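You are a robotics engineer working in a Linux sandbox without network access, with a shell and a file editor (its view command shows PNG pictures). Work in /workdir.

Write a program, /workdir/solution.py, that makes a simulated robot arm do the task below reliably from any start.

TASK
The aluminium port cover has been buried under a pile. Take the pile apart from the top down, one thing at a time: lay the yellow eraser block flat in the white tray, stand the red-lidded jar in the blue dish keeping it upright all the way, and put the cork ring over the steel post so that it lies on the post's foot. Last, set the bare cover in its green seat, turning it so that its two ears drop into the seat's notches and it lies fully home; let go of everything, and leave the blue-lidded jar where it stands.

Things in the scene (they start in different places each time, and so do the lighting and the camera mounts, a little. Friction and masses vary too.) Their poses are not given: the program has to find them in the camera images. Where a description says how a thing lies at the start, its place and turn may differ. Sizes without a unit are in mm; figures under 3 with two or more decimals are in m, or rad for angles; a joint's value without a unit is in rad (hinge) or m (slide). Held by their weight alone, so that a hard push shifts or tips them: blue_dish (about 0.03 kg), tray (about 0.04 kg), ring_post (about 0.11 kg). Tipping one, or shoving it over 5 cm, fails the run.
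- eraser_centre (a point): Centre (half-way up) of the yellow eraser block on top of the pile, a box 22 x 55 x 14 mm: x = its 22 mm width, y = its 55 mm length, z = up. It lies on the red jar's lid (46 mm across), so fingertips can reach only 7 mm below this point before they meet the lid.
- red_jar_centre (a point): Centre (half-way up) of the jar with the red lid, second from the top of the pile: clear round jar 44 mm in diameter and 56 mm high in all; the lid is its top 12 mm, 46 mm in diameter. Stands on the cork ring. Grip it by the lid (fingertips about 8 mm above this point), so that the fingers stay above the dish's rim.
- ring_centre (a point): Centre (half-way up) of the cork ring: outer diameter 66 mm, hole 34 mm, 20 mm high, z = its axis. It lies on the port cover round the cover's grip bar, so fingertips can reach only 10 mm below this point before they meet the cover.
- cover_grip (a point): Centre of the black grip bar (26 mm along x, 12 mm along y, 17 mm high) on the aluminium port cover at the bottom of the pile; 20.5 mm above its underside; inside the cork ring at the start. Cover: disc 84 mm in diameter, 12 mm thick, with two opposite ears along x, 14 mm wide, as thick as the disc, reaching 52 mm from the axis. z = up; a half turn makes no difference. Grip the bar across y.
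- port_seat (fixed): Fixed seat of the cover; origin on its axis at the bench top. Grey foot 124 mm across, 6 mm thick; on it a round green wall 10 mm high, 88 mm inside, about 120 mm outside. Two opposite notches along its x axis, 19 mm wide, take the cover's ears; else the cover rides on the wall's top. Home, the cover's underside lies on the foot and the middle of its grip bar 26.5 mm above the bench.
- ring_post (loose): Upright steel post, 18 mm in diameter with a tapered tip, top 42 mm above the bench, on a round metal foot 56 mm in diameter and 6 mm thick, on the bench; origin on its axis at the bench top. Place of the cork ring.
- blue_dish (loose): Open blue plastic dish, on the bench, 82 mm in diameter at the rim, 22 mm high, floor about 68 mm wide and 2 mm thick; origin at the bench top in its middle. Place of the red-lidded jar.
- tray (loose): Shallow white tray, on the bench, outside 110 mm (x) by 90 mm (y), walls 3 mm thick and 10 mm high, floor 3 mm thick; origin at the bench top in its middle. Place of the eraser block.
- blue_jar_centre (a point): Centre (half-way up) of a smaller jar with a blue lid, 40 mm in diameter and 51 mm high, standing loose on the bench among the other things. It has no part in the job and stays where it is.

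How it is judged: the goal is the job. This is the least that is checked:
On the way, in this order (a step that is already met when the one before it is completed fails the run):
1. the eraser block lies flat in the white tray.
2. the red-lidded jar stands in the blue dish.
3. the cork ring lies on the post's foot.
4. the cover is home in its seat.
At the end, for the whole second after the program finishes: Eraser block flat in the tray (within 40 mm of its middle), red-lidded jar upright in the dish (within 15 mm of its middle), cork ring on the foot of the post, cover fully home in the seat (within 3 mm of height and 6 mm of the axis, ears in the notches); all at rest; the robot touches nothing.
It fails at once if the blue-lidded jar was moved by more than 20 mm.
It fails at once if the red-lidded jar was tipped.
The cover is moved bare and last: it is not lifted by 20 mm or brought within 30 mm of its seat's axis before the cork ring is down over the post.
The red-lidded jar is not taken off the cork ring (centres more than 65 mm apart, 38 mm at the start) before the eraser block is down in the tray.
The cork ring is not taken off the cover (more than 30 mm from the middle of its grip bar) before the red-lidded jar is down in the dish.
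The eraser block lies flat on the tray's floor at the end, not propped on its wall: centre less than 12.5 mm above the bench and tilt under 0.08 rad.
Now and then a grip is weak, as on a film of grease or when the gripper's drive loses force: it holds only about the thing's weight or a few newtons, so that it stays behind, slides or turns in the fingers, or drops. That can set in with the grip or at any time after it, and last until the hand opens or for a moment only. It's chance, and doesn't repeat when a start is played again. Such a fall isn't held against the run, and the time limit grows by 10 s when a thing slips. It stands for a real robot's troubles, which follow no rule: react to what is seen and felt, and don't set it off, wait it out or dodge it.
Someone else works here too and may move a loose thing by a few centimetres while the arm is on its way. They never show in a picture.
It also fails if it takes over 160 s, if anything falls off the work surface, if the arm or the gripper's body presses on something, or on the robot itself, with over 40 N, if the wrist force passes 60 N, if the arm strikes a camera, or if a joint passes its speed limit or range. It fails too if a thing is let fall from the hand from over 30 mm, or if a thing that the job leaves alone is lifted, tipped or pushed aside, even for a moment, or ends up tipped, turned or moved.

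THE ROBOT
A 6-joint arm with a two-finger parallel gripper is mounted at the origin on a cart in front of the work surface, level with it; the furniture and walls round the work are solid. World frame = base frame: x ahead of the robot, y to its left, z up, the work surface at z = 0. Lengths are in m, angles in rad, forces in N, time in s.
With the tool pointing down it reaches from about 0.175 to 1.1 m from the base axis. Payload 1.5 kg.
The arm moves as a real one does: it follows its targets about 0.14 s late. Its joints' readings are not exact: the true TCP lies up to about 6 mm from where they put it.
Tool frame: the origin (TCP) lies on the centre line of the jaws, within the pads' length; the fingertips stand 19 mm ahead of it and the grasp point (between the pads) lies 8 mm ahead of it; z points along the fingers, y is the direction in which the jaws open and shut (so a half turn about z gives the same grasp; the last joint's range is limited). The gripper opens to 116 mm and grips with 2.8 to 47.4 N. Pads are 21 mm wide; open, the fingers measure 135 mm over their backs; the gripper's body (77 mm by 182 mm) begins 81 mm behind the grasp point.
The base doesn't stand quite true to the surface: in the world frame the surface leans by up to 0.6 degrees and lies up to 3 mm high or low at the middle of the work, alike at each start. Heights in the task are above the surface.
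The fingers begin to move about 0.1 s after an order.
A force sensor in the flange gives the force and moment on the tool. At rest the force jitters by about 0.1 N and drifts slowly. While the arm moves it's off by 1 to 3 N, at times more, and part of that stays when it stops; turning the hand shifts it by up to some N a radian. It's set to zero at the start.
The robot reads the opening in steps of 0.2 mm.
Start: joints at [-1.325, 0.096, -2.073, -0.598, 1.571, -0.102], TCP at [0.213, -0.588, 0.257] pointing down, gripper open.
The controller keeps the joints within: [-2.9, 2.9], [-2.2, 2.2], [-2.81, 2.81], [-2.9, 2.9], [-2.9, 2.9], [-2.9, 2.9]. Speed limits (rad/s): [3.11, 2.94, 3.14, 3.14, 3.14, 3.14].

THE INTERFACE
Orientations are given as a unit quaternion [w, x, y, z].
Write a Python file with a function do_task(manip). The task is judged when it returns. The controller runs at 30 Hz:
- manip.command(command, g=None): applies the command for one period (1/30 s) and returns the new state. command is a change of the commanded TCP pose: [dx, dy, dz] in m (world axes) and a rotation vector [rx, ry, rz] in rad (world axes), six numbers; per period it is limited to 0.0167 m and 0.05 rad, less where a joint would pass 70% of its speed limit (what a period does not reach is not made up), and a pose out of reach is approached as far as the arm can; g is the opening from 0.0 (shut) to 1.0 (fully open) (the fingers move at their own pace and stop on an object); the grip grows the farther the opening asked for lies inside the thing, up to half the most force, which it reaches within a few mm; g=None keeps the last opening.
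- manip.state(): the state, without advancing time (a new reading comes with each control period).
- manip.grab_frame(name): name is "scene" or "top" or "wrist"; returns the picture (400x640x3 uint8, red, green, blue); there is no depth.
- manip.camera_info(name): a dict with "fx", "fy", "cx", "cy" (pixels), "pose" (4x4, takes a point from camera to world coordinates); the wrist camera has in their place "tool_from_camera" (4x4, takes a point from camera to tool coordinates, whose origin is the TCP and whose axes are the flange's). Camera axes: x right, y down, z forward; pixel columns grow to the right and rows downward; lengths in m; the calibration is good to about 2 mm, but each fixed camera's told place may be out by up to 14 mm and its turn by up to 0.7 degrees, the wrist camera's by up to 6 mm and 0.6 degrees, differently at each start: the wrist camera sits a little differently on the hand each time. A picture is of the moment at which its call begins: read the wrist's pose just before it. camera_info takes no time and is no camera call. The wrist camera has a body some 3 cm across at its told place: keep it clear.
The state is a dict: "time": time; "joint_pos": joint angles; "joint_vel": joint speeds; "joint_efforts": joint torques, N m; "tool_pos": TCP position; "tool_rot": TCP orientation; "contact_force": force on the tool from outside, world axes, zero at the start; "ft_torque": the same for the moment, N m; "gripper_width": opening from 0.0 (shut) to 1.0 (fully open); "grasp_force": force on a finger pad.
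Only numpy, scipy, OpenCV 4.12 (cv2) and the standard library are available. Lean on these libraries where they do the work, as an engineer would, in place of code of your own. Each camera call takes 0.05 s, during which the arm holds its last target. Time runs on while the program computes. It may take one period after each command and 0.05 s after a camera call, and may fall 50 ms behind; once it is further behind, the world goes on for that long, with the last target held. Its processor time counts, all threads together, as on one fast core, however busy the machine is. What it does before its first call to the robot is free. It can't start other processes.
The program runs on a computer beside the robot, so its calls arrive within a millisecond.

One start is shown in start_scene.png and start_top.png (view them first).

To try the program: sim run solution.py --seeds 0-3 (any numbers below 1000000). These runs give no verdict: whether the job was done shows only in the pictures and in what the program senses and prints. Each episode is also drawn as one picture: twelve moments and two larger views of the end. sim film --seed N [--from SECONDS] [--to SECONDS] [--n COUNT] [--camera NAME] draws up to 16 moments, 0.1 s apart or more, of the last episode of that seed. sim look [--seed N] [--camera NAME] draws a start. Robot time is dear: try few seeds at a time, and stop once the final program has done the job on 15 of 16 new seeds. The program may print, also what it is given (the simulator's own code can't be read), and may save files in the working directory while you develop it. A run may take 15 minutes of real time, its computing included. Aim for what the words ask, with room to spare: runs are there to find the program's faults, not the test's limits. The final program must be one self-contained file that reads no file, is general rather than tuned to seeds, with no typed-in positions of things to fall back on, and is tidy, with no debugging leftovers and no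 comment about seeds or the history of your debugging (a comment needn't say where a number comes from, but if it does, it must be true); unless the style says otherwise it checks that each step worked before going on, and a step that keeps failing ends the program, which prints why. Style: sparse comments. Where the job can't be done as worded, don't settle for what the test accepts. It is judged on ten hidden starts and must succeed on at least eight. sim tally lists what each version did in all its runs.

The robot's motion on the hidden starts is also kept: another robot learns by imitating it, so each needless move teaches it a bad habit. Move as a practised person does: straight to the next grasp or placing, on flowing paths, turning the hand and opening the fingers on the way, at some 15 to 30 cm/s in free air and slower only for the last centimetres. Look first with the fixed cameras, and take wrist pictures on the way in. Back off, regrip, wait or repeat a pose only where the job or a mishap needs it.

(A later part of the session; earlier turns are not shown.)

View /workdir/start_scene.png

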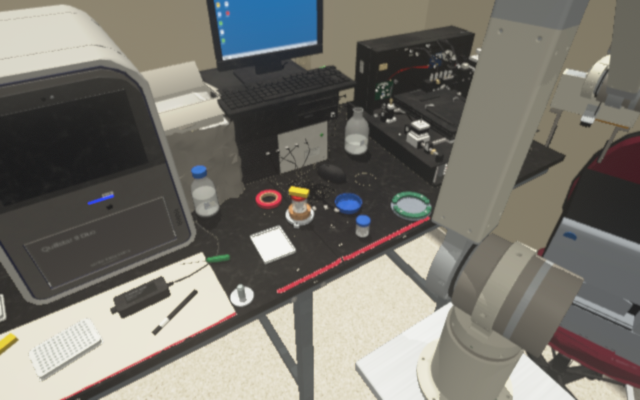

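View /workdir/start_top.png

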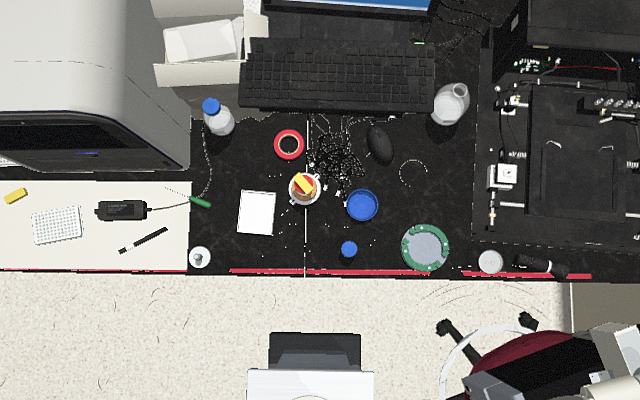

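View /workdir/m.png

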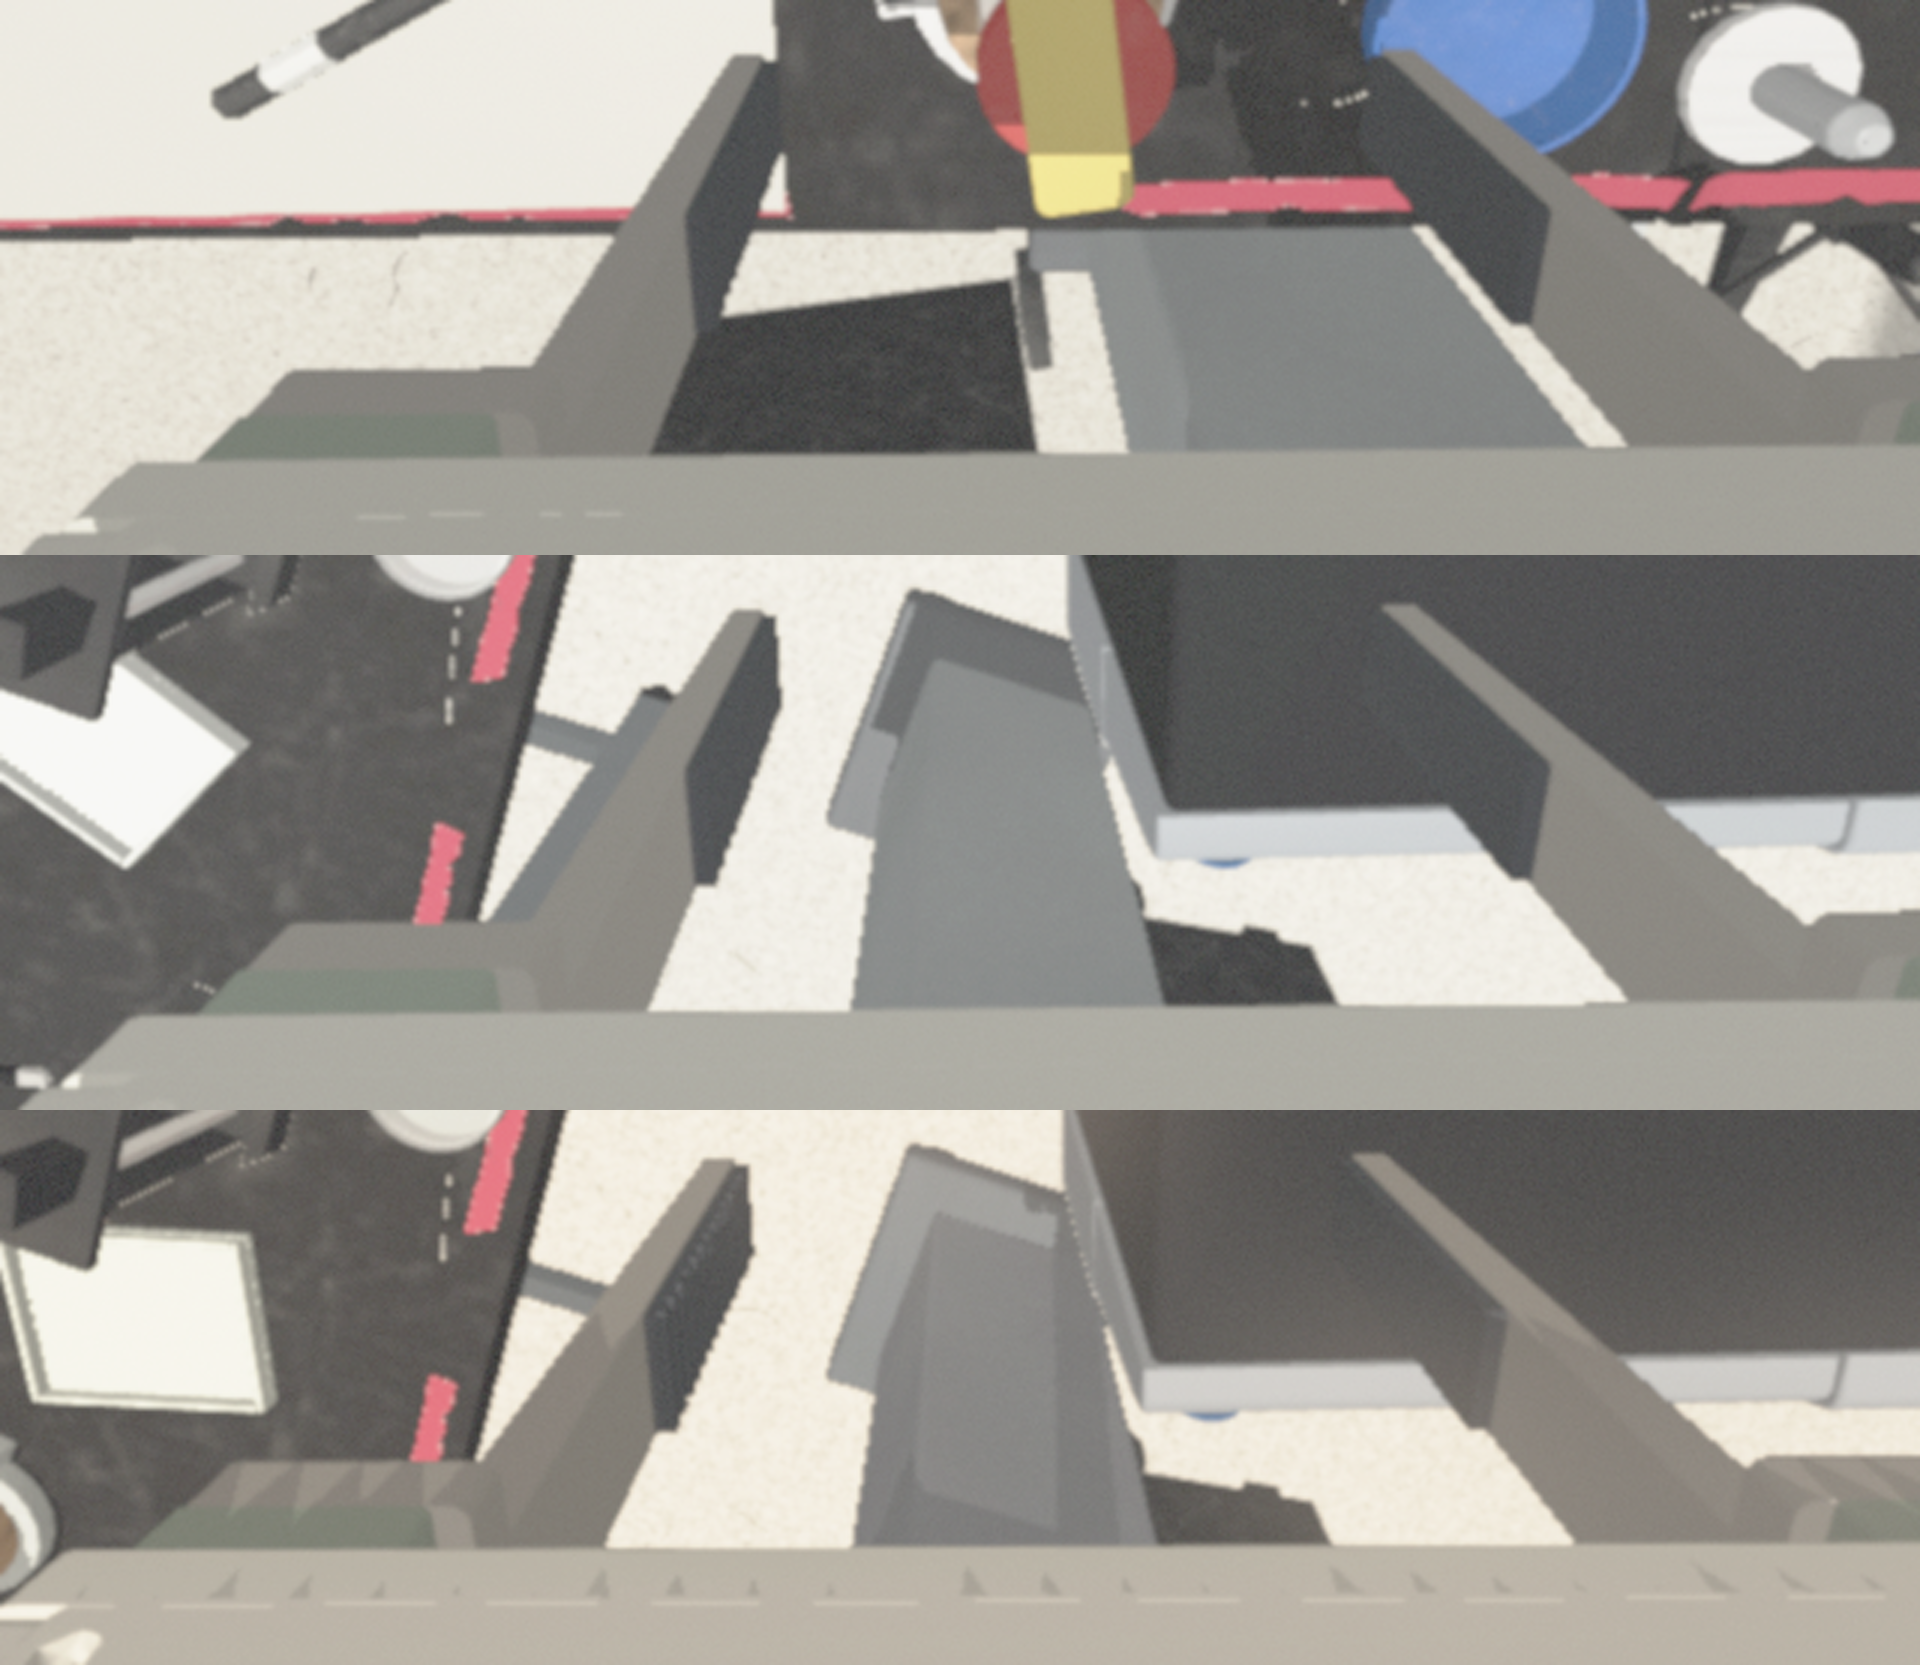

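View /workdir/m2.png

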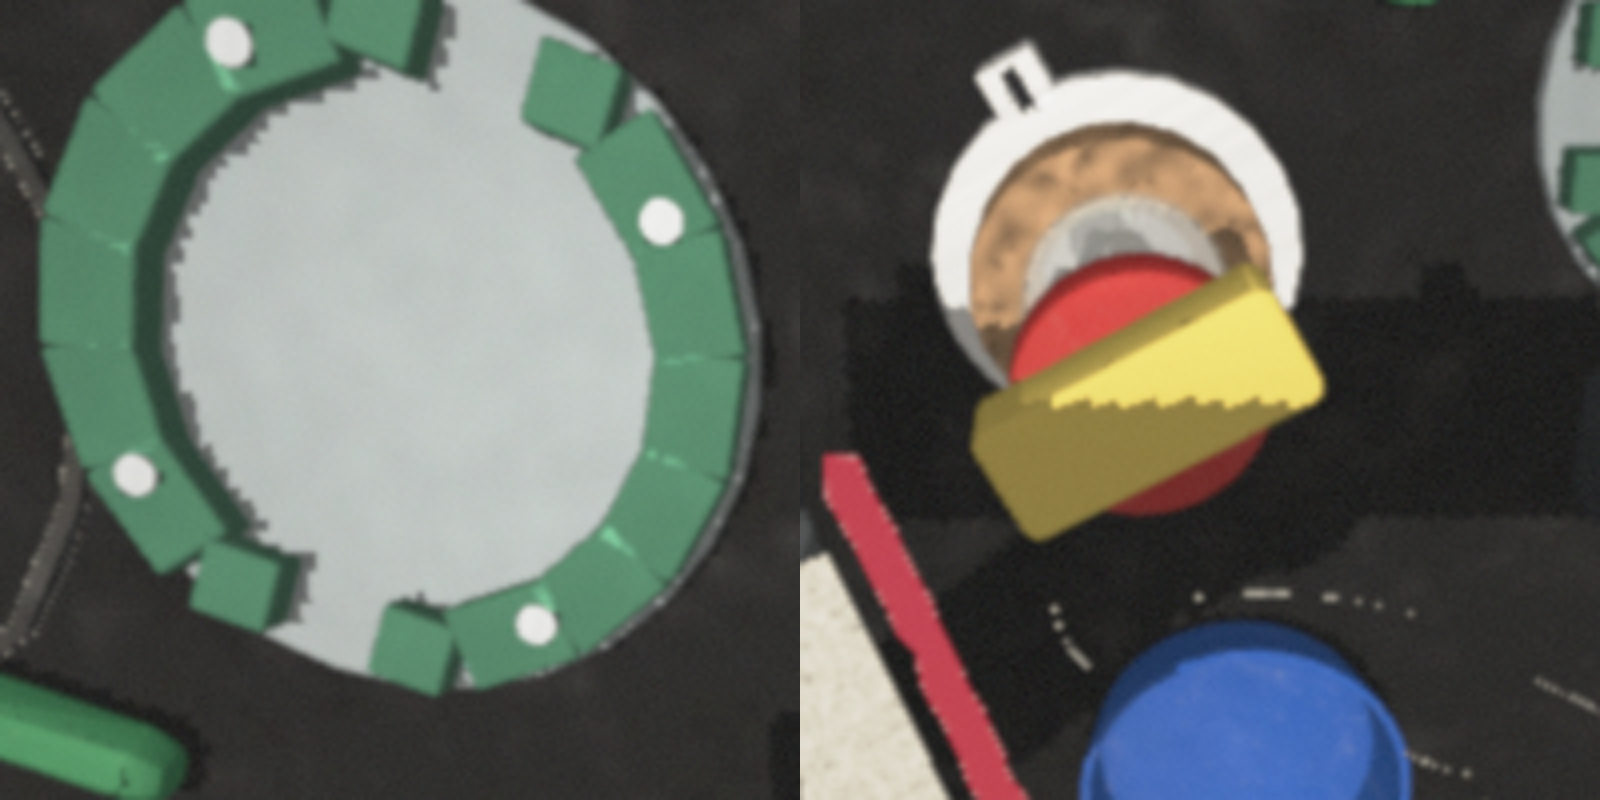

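```bash
cd /workdir; mkdir -p wr; for s in $(seq 0 23); do p=$(sim look --seed $s --camera wrist | sed 's/picture: //'); mv $p wr/w$s.png; done; rm pics/look*
cat > tri.py <<'E'
import pickle,numpy as np,cv2
from scipy.optimize import least_squares
np.set_printoptions(precision=1,suppress=True,linewidth=200)
D=pickle.load(open('d/s0.pk','rb'));ci=D['wrist'][1]
def Pm(ci,T): return np.array([[ci['fx'],0,ci['cx']],[0,ci['fy'],ci['cy']],[0,0,1]])@np.linalg.inv(T)[:3]
P=Pm(ci,ci['tool_from_camera']);print(repr(ci['tool_from_camera']*1000))
def pr(P,X): q=P@np.r_[X,1];return q[:2]/q[2]
f=lambda u,v:np.array([(u+.5)/3-.5,(v-555+.5)/3-.5+215])
for n,l,r in [('tipout',(735,610),(1412,604)),('tipin',(762,611),(1385,605)),('padtopfront',(686,768),(1550,765)),('padtopback',(697,884),(1531,878)),('padtopbackin',(717,884),(1514,878)),('base',(533,921),(1808,925))]:
    o=cv2.triangulatePoints(P,P,f(*l),f(*l))
    s=least_squares(lambda x:np.r_[pr(P,[x[0],-x[1]+x[3],x[2]])-f(*l),pr(P,[x[0],x[1]+x[3],x[2]])-f(*r),(x[3]-.0005)*1e4],[0,.06,0,0])
    print(n,s.x*1000,s.fun)
# furniture: top <-> scene
Pt=Pm(D['top'][1],D['top'][1]['pose']);Ps=Pm(D['scene'][1],D['scene'][1]['pose'])
for n,t,s in [('kb left',(322,88),(412,180)),('kb right',(1125,100),(865,58)),('cap',(204,88),(320,385)),('lid',(961,372),(886,385)),('opt',(1370,365),(1100,197))]:
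    X=cv2.triangulatePoints(Pt,Ps,np.array([t[0]/4+165,t[1]/4+90.]),np.array([s[0]/3.5+100,s[1]/3.5+60.]));print(n,(X[:3]/X[3]).ravel()*1000)
E
python3 tri.py; python3 -c "
import cv2,numpy as np
I=[cv2.imread(f'wr/w{i}.png')[200:] for i in range(24)]
cv2.imwrite('m.png',np.vstack([np.hstack(I[i:i+3]) for i in range(0,24,3)]))"
```

View /workdir/m.png

```text
array([[   0. , -962.6, -270.9,   79.9],
       [1000. ,    0.3,   -1.1,  -19. ],
       [   1.2, -270.9,  962.6, -160.2],
       [   0. ,    0. ,    0. , 1000. ]])
tipout [ 8.4 64.  10.8  0.5] [ 0.  -1.1 -0.   1.1 -0. ]
tipin [ 8.2 58.9 10.7  0.5] [ 0. -1. -0.  1. -0.]
padtopfront [  9.6  57.1 -46.4   0.5] [ 0.  -0.6 -0.   0.6 -0. ]
padtopback [ -7.3  56.6 -47.5   0.5] [ 0.  -1.1 -0.   1.1  0. ]
padtopbackin [ -6.4  53.6 -48.7   0.5] [ 0.  -1.1 -0.   1.1 -0. ]
base [ 13.3  62.2 -80.3   0.5] [-0.   0.5  0.  -0.5  0. ]
kb left [740.8 150.1 317.8]
kb right [ 735.4 -261.4  306.3]
cap [795.  244.  144.8]
lid [ 641.3 -216.    34.8]
opt [ 617.3 -431.8  167.8]
```

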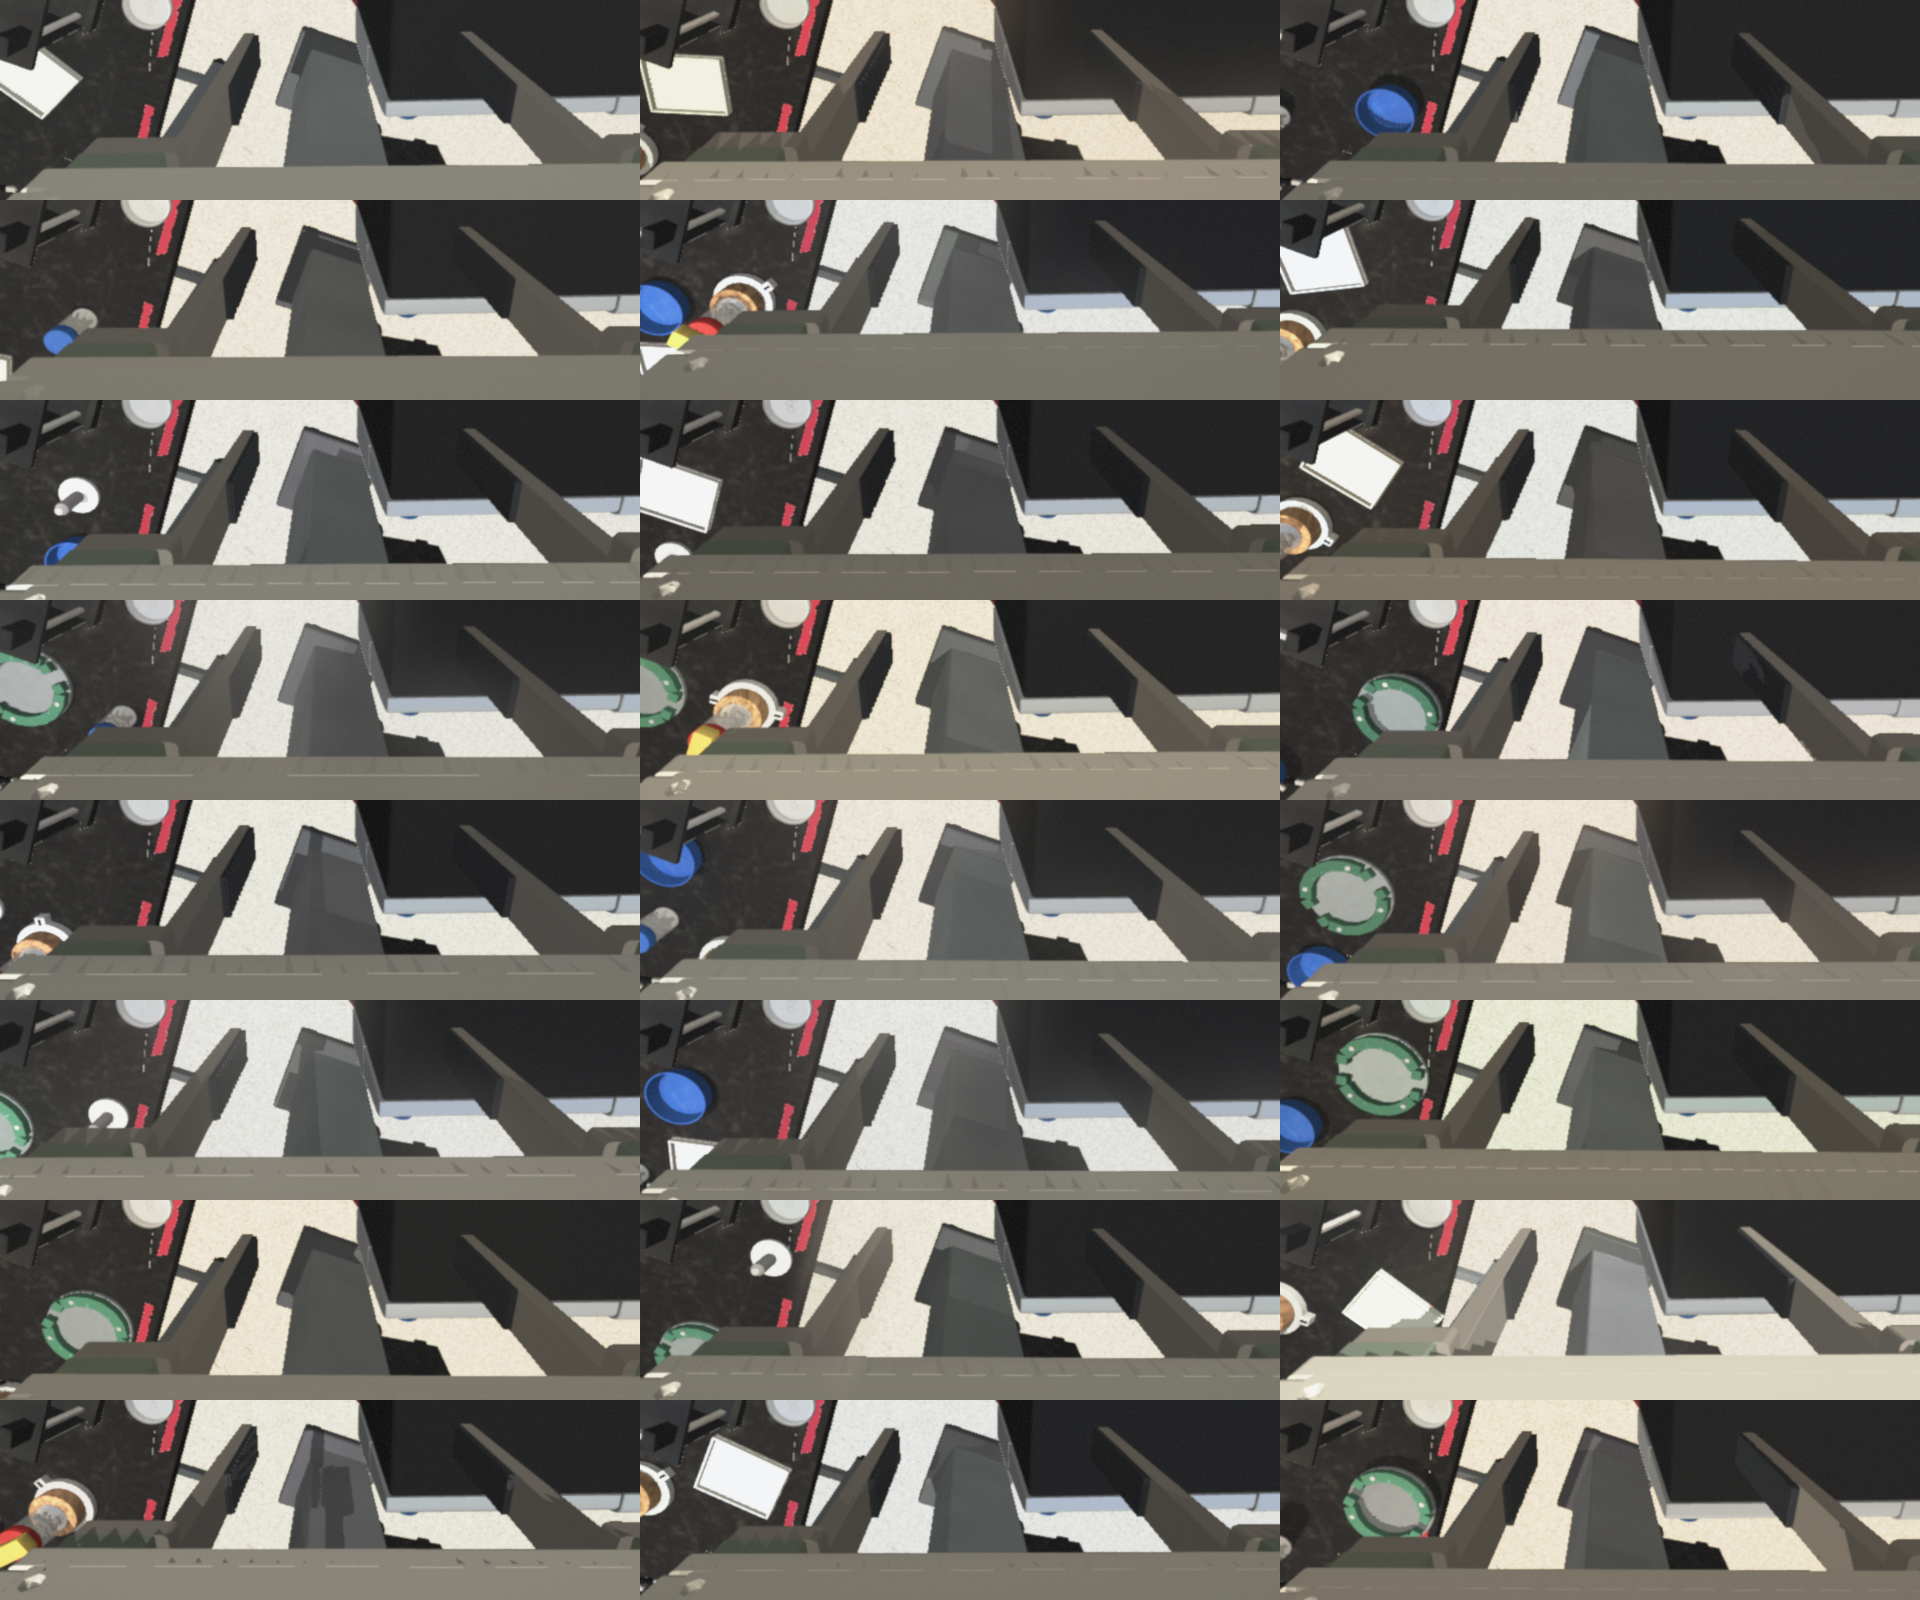

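```bash
cd /workdir; cat > hand.py <<'E'
import pickle,numpy as np,cv2
from scipy.optimize import least_squares
from scipy.spatial.transform import Rotation as Ro
np.set_printoptions(precision=2,suppress=True,linewidth=200)
D=pickle.load(open('d/s0.pk','rb'));ci=D['wrist'][1];T0=ci['tool_from_camera']
def proj(c,X):
    R=Ro.from_rotvec(c[3:]/1000).as_matrix()@T0[:3,:3];q=(X/1000-T0[:3,3]-c[:3]/1000)@R
    return q[:,:2]/q[:,2:]*ci['fx']+[ci['cx'],ci['cy']]
names='xa ya yb xc zc xp zf xh yh zh xk xi zi xj zj xd za'.split()
g0=np.array([8,9,3,9,-38,10.5,16,11,9,-75,-13,12,-72,38,-102,-10.5,19.])
def segs(g,h):
    xa,ya,yb,xc,zc,xp,zf,xh,yh,zh,xk,xi,zi,xj,zj,xd,za=g
    A=(xa,ya,za);B=(xa,yb,za);C=(xc,yb,zc);Dd=(xd,yb,zc);E=(-xp,0,zc);F=(-xp,0,zf);G=(xp,0,zf);H=(xh,yh,zh);K=(xk,yb,-58)
    S=[(A,H,14),(A,B,3),(B,C,8),(C,Dd,6),(E,F,8),(F,G,5),(Dd,K,4)]
    out=[];
    for s in(1,-1):
        for a,b,n in S+([((xi,16,zi),(xi,42,zi),6)] if s<0 else [((xi,12,zi),(xi,18,zi),3)]):
            a=np.array(a,float);b=np.array(b,float);a[1]=s*(a[1]+h);b[1]=s*(b[1]+h)
            t=np.linspace(.15,.85,n)[:,None];out.append(np.c_[a+t*(b-a),np.tile((b-a)/np.linalg.norm(b-a),(n,1))])
    return np.vstack(out)
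def samples(c,g,h):
    S=segs(g,h);u=proj(c,S[:,:3]);d=proj(c,S[:,:3]+.1*S[:,3:])-u;d/=np.linalg.norm(d,axis=1)[:,None]
    return u,np.c_[d[:,1],-d[:,0]]
def match(im,u,n,R):
    s=np.arange(-R-1,R+1.1,.5);P=(u[:,None]+s[None,:,None]*n[:,None]).astype('f4')
    p=cv2.remap(im,P[...,0],P[...,1],cv2.INTER_CUBIC,borderMode=cv2.BORDER_REPLICATE);G=np.abs(p[:,2:]-p[:,:-2]);s=s[1:-1]
    k=np.argmax((np.sqrt(G)*np.exp(-.5*(s/R)**2))[:,1:-1],1)+1;i=np.arange(len(k));a,b,c=G[i,k-1],G[i,k],G[i,k+1]
    ok=(b>=a)&(b>=c)&(b>2.5)
    return u+n*(s[k]+.5*np.clip(.5*(a-c)/(a-2*b+c-1e-9),-1,1))[:,None],ok
ims=[(i,58,cv2.imread(f'wr/w{i}.png')) for i in range(24)]
log,F,_=pickle.load(open('d/e0.pk','rb'))
ims+=[(0,f[1]['gripper_width']*58,f[2][:,:,::-1].copy()) for f in (F[6],F[7],F[16],F[17],F[18])]
gr=[cv2.GaussianBlur(cv2.cvtColor(i[2],cv2.COLOR_BGR2GRAY).astype('f4'),(0,0),.7) for i in ims]
# hand-picked start values
f=lambda u,v:np.array([(u+.5)/3-.5,(v-555+.5)/3-.5+215])
def pts(g):
    xa,ya,yb,xc,zc,xp,zf,xh,yh,zh,xk,xi,zi,xj,zj,xd,za=g
    L=np.array([(xa,ya,za),(xa,yb,za),(xc,yb,zc),(xd,yb,zc),(-xp,0,zc),(xh,yh,zh),(-xp,0,zf),(xp,0,zf),(xi,45,zi)]);L[:,1]+=58
    return np.vstack([L*[1,-1,1],L[:6]])
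obs=np.array([f(*p) for p in [(735,610),(762,611),(686,768),(697,884),(717,884),(533,921),(781,706),(775,617),(288,925),(1412,604),(1385,605),(1550,765),(1531,878),(1514,878),(1808,925)]])
sg=np.array([5,5,5,5,10,.05,5,10,10,20,5,10,20,5,5,5,.05])
s=least_squares(lambda x:np.r_[(proj(x[:6],pts(x[6:]))-obs).ravel(),x[:6]/[4,4,4,6,6,6],(x[6:]-g0)/sg],np.r_[np.zeros(6),g0])
print(s.x[:6],dict(zip(names,s.x[6:].round(1))),s.fun[:30]);g=s.x[6:]
C=np.zeros((24,6))
ax=np.arange(-8,8.1,1);grid=np.array(np.meshgrid(ax,ax,ax)).reshape(3,-1).T
for i in range(24):
    L=np.log(cv2.GaussianBlur(gr[i],(0,0),1.2)+10);gx=cv2.Sobel(L,-1,1,0)/8;gy=cv2.Sobel(L,-1,0,1)/8
    u,n=samples(np.zeros(6),g,58);S=segs(g,58)[:,:3]
    U=np.rint(proj(np.zeros(6),(S[None]-grid[:,None]).reshape(-1,3))).astype(int).reshape(len(grid),-1,2);U=np.clip(U,0,[639,399])
    a=np.abs(gx[U[...,1],U[...,0]]*n[:,0]+gy[U[...,1],U[...,0]]*n[:,1]);C[i,:3]=grid[(a/(a+.05)).mean(1).argmax()]
for R in(4,3,2,2):
    M=[]
    for (i,h,_),G in zip(ims,gr):
        u,n=samples(C[i],g,h);M.append((*match(G,u,n,R),n))
    def res(x):
        g=x[:17];C=x[17:].reshape(24,6)
        r=[((proj(C[i],segs(g,h)[:,:3])-m)*n).sum(1)*ok/.5 for (i,h,_),(m,ok,n) in zip(ims,M)]
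        return np.r_[np.concatenate(r),(C/[3,3,3,5,5,5]).ravel(),(g-g0)/sg]
    s=least_squares(res,np.r_[g,C.ravel()],loss='soft_l1',max_nfev=10);g=s.x[:17];C=s.x[17:].reshape(24,6)
    print(R,s.cost,dict(zip(names,map(float,g.round(2)))))
print(C,C.mean(0),C.std(0));r=s.fun[:29*len(u)].reshape(29,-1)*.5;print(np.median(r,0),np.abs(r).mean(1))
pickle.dump((g,C),open('d/hand.pk','wb'))
o=[]
for j in (0,4,20,27):
    i,h,im=ims[j];im=cv2.resize((255*(im[200:]/255.)**.6).astype('uint8'),None,fx=2.5,fy=2.5,interpolation=cv2.INTER_CUBIC)
    for p in samples(C[i],g,h)[0]: cv2.circle(im,tuple(np.rint((p-[0,200]+.5)*2.5-.5).astype(int).tolist()),2,(0,0,255),-1)
    o.append(im)
cv2.imwrite('m.png',np.vstack(o))
E
python3 hand.py
```

View /workdir/m.png

```text
[ 3.12 -1.8   1.6  -2.22  2.06  3.55] {'xa': np.float64(9.0), 'ya': np.float64(8.5), 'yb': np.float64(2.9), 'xc': np.float64(8.4), 'zc': np.float64(-37.4), 'xp': np.float64(10.5), 'zf': np.float64(14.0), 'xh': np.float64(12.0), 'yh': np.float64(8.4), 'zh': np.float64(-73.2), 'xk': np.float64(-13.0), 'xi': np.float64(1.2), 'zi': np.float64(-60.0), 'xj': np.float64(38.0), 'zj': np.float64(-102.0), 'xd': np.float64(-10.4), 'za': np.float64(19.0)} [ 0.66 -0.41  1.19 -0.78 -0.23  0.07 -0.36 -0.48 -0.44 -0.39 -0.    1.46  0.    1.44 -0.03 -1.88 -0.05 -0.03  0.67  0.75  0.14  0.45  0.31 -0.   -0.13  0.49 -1.07  0.62 -0.01 -1.46]
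4 636.7275335400043 {'xa': 9.28, 'ya': 8.96, 'yb': 2.66, 'xc': 9.13, 'zc': -38.46, 'xp': 10.53, 'zf': 16.32, 'xh': 10.49, 'yh': 10.29, 'zh': -72.43, 'xk': -10.47, 'xi': 4.89, 'zi': -63.33, 'xj': 38.0, 'zj': -102.0, 'xd': -10.77, 'za': 19.0}
3 445.9582178729056 {'xa': 9.38, 'ya': 8.98, 'yb': 2.54, 'xc': 9.27, 'zc': -38.86, 'xp': 10.51, 'zf': 17.09, 'xh': 10.51, 'yh': 10.83, 'zh': -99.65, 'xk': -10.44, 'xi': 14.22, 'zi': -74.86, 'xj': 38.0, 'zj': -102.0, 'xd': -10.48, 'za': 19.0}
2 267.93952360123916 {'xa': 9.3, 'ya': 9.06, 'yb': 2.59, 'xc': 9.18, 'zc': -38.99, 'xp': 10.51, 'zf': 17.12, 'xh': 9.94, 'yh': 10.62, 'zh': -75.65, 'xk': -10.56, 'xi': 17.23, 'zi': -78.75, 'xj': 38.0, 'zj': -102.0, 'xd': -10.55, 'za': 19.0}
2 275.68920115065407 {'xa': 9.36, 'ya': 9.02, 'yb': 2.56, 'xc': 9.25, 'zc': -38.98, 'xp': 10.51, 'zf': 17.18, 'xh': 9.99, 'yh': 10.43, 'zh': -67.36, 'xk': -10.46, 'xi': 17.68, 'zi': -79.22, 'xj': 38.0, 'zj': -102.0, 'xd': -10.51, 'za': 19.0}
[[ 3.32 -2.47  1.31 -9.02  2.21  4.16]
 [ 2.41  4.08  0.44 -3.55  2.28  3.19]
 [ 4.76 -0.23 -1.16  3.53  0.67 -2.82]
 [-0.29 -0.38  1.95 -4.29  2.64  1.03]
 [-1.29  0.39 -5.19 -2.82  3.88  7.06]
 [-2.56  1.33 -5.97  2.16 -3.15 15.64]
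 [ 0.22 -1.3   3.8  -1.42  3.32  4.58]
 [-0.32  2.39  0.59  0.02  7.53  6.47]
 [ 1.62  3.33  0.05  4.23  3.22  1.61]
 [ 1.25 -1.73  1.81  2.46 -7.09  0.82]
 [ 3.88  3.75 -3.13 -4.51 -0.67  3.4 ]
 [ 4.77 -0.11 -2.5   8.07  2.89  1.26]
 [-1.83  0.15  3.21 -3.77  2.43 -1.52]
 [ 1.38 -1.89  2.76  6.04 -6.65 -0.13]
 [ 3.01 -1.17  0.69 -2.45  0.11  1.9 ]
 [-1.54  5.4   2.78 -2.99  8.73  0.41]
 [ 3.12  1.4   2.81  1.81  2.43 -2.03]
 [-1.93  4.09  0.85  5.07 -3.5  14.55]
 [ 3.84 -0.6   3.75  1.15  0.22 -2.96]
 [ 2.68  5.07 -3.49  0.57 -2.77  9.25]
 [-0.63  0.36  1.54 -1.3   6.21  5.5 ]
 [-1.4   1.    1.22  4.68 -0.93  3.05]
 [ 2.99  0.12 -2.    0.97 -3.65  5.76]
 [ 1.1  -0.11  4.19  2.84  4.94 -2.59]] [1.19 0.95 0.43 0.31 1.05 3.23] [2.24 2.22 2.78 3.96 3.99 4.81]
[-0.03  0.   -0.08 -0.08 -0.04 -0.06 -0.03 -0.05 -0.02  0.    0.    0.    0.04  0.09  0.    0.    0.    0.12  0.    0.21  0.    0.    0.   -0.02 -0.02 -0.04 -0.   -0.02  0.    0.    0.    0.08  0.13
  0.    0.    0.    0.    0.    0.    0.    0.    0.    0.    0.    0.    0.    0.04  0.    0.    0.    0.03 -0.11 -0.09 -0.11 -0.13  0.    0.    0.    0.    0.    0.    0.    0.    0.    0.    0.
  0.    0.07  0.03  0.    0.    0.    0.    0.    0.    0.   -0.03 -0.03 -0.03 -0.01  0.    0.   -0.02  0.06  0.    0.    0.   -0.04  0.03  0.    0.    0.    0.    0.    0.    0.05  0.03  0.    0.03
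  0.03  0.01  0.    0.    0.    0.  ] [0.12 0.11 0.16 0.1  0.14 0.12 0.12 0.12 0.1  0.09 0.16 0.14 0.15 0.08 0.11 0.13 0.11 0.17 0.11 0.12 0.12 0.16 0.12 0.13 0.17 0.15 0.14 0.14 0.14]
```

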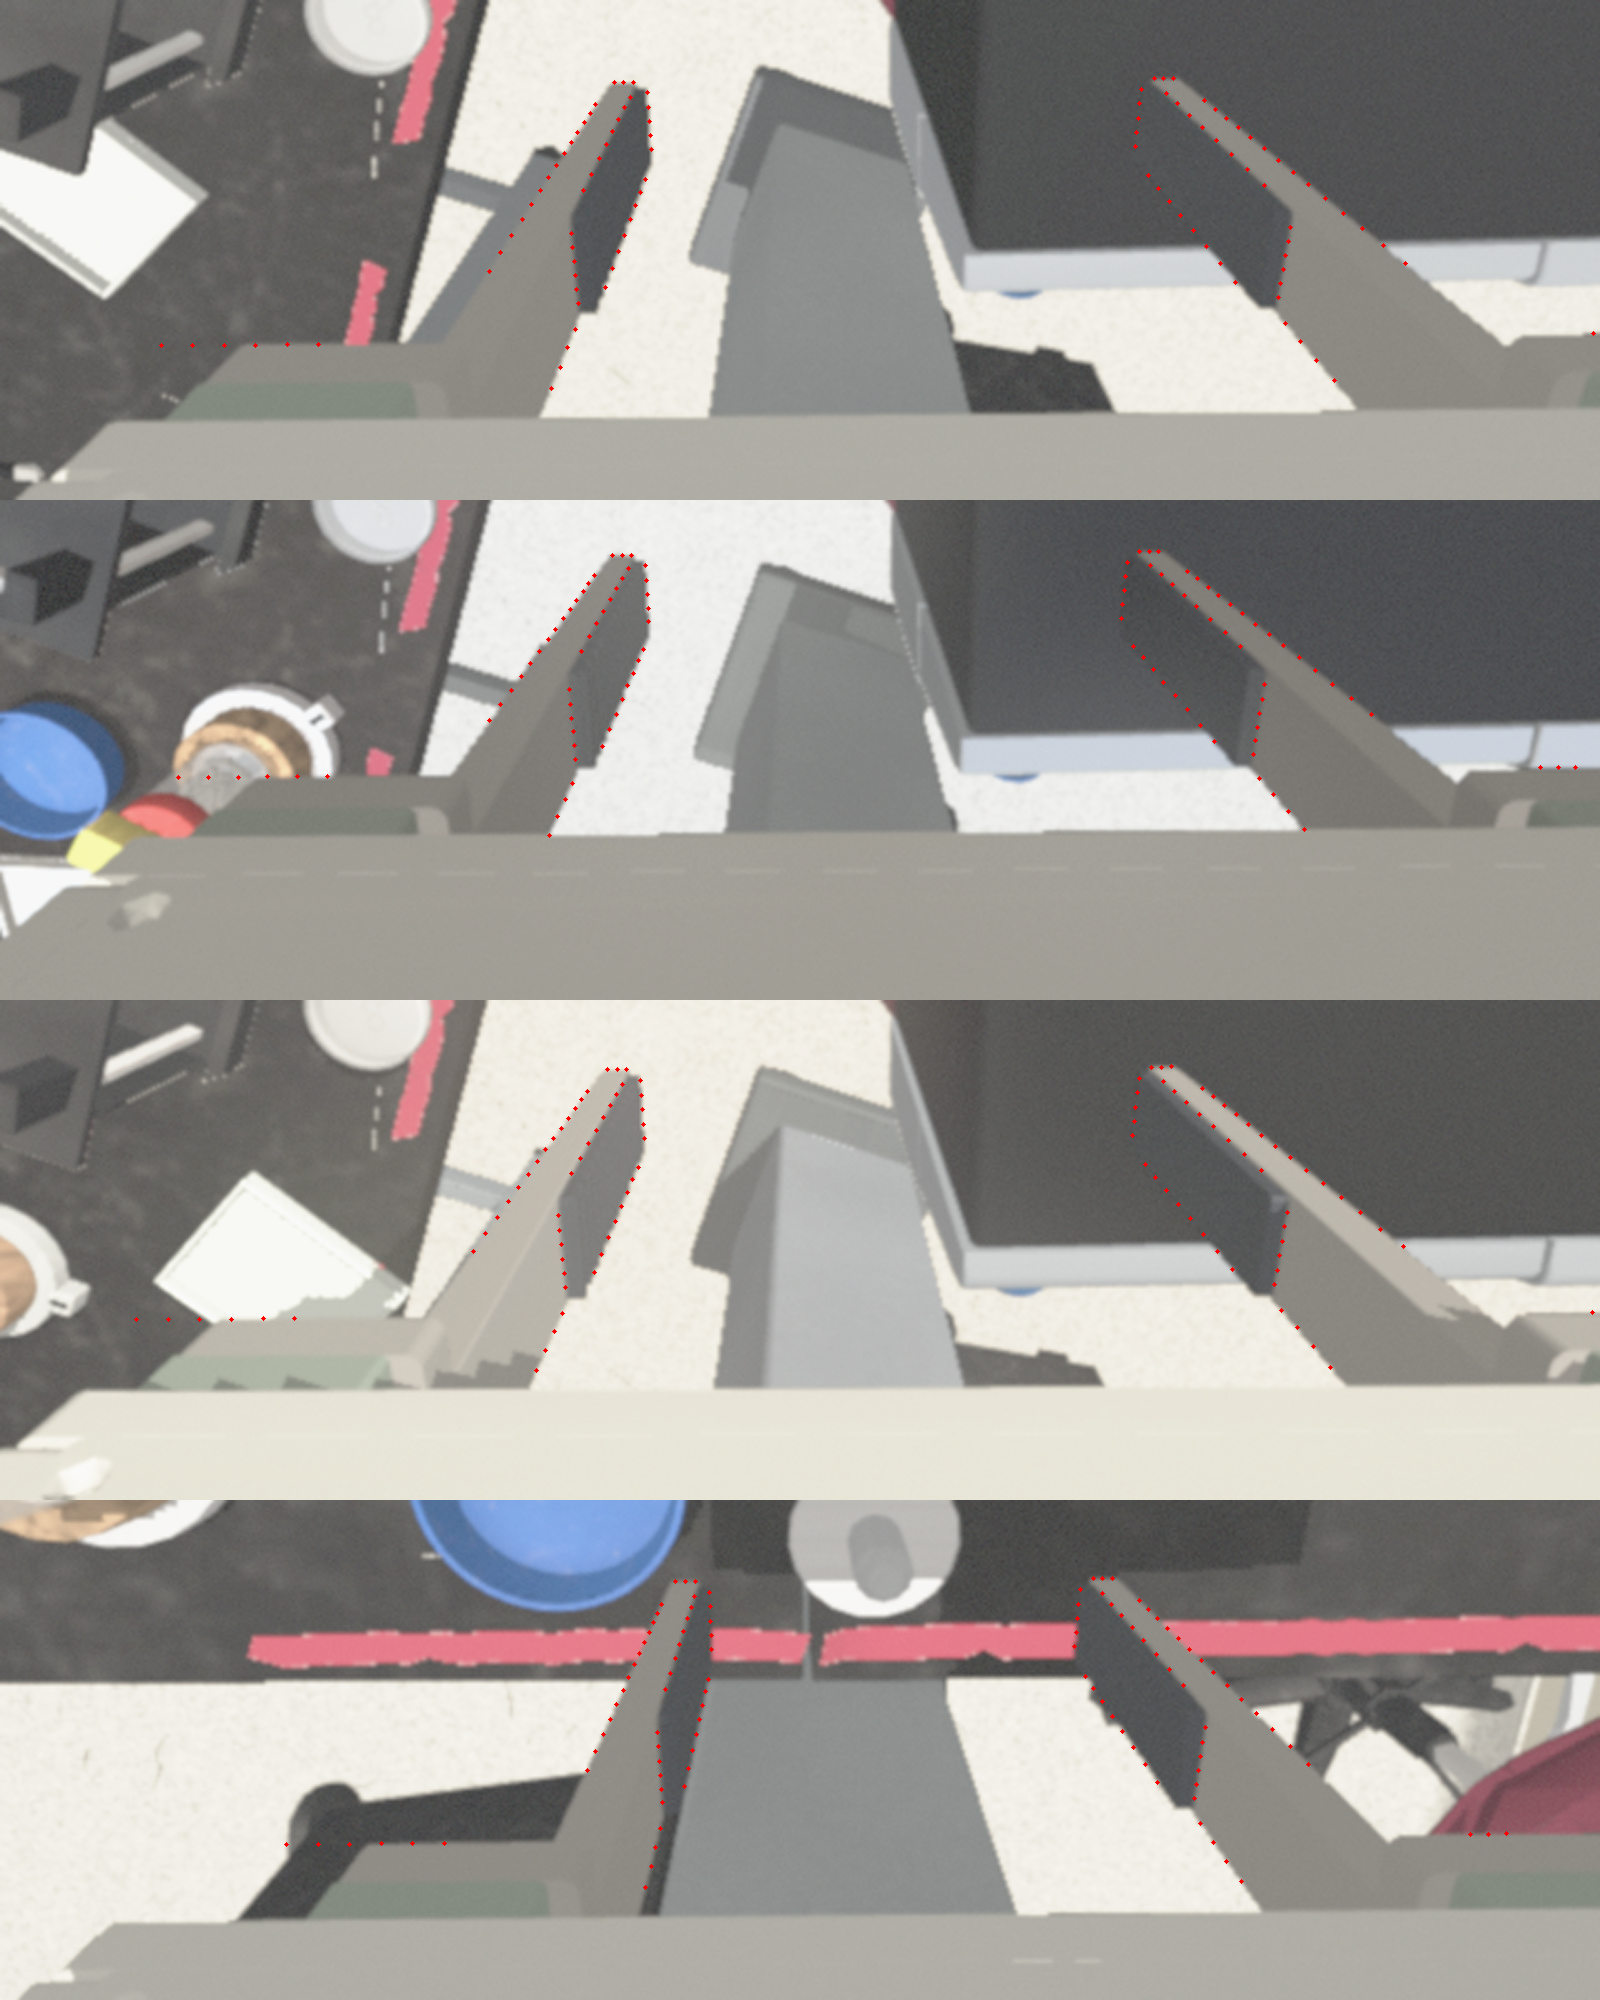

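```bash
cd /workdir; cat > rect.py <<'E'
import pickle,numpy as np,cv2
from scipy.spatial.transform import Rotation as Ro
log,F,ci=pickle.load(open('d/e0.pk','rb'));g,C=pickle.load(open('d/hand.pk','rb'))
T=ci['tool_from_camera'].copy();T[:3,3]+=C[0,:3]/1000;T[:3,:3]=Ro.from_rotvec(C[0,3:]/1000).as_matrix()@T[:3,:3]
K=np.array([[ci['fx'],0,ci['cx']],[0,ci['fy'],ci['cy']],[0,0,1]]);o=[]
for j in(12,13,11):
    s=F[j][1];W=np.eye(4);W[:3,:3]=Ro.from_quat(s['tool_rot'],scalar_first=True).as_matrix();W[:3,3]=s['tool_pos']
    P=K@np.linalg.inv(W@T)[:3];r=.00025
    A=np.array([[0,-r,.72],[-r,0,.29],[0,0,.016],[0,0,1]])
    im=cv2.warpPerspective(F[j][2][:,:,::-1].copy(),P@A,(640,640),flags=cv2.WARP_INVERSE_MAP|cv2.INTER_CUBIC)
    m=(im.min(2)>150)&(im.max(2)-im.min(2)<25) ;n,l,st,c=cv2.connectedComponentsWithStats(m.astype('uint8'))
    print([(np.round(c[i],1),st[i,4]) for i in range(n) if 300<st[i,4]<1200])
    o.append(im)
cv2.imwrite('m.png',np.hstack(o))
z=lambda i,y,x:cv2.resize(cv2.imread(f'tops/t{i}.png')[y-45:y+45,x-45:x+45],None,fx=5,fy=5,interpolation=cv2.INTER_CUBIC)
cv2.imwrite('m2.png',np.vstack([np.hstack([z(13,250,190),z(10,250,190),z(38,250,190),z(28,250,200)]),np.hstack([z(15,250,200),z(17,245,205),z(3,185,350),z(11,190,350)])]))
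E
python3 rect.py
```

View /workdir/m.png

View /workdir/m2.png

```text
[(array([212.7,  95.6]), np.int32(705)), (array([494.6, 208.5]), np.int32(700)), (array([101.7, 378.3]), np.int32(731)), (array([383.2, 490.1]), np.int32(745))]
[(array([210.7, 108.8]), np.int32(751)), (array([ 99.9, 390.2]), np.int32(782))]
[(array([237.8,  91.7]), np.int32(656)), (array([518. , 204.5]), np.int32(652)), (array([125.6, 373.7]), np.int32(649)), (array([129.2, 469.3]), np.int32(343)), (array([405.7, 486.1]), np.int32(651))]
```

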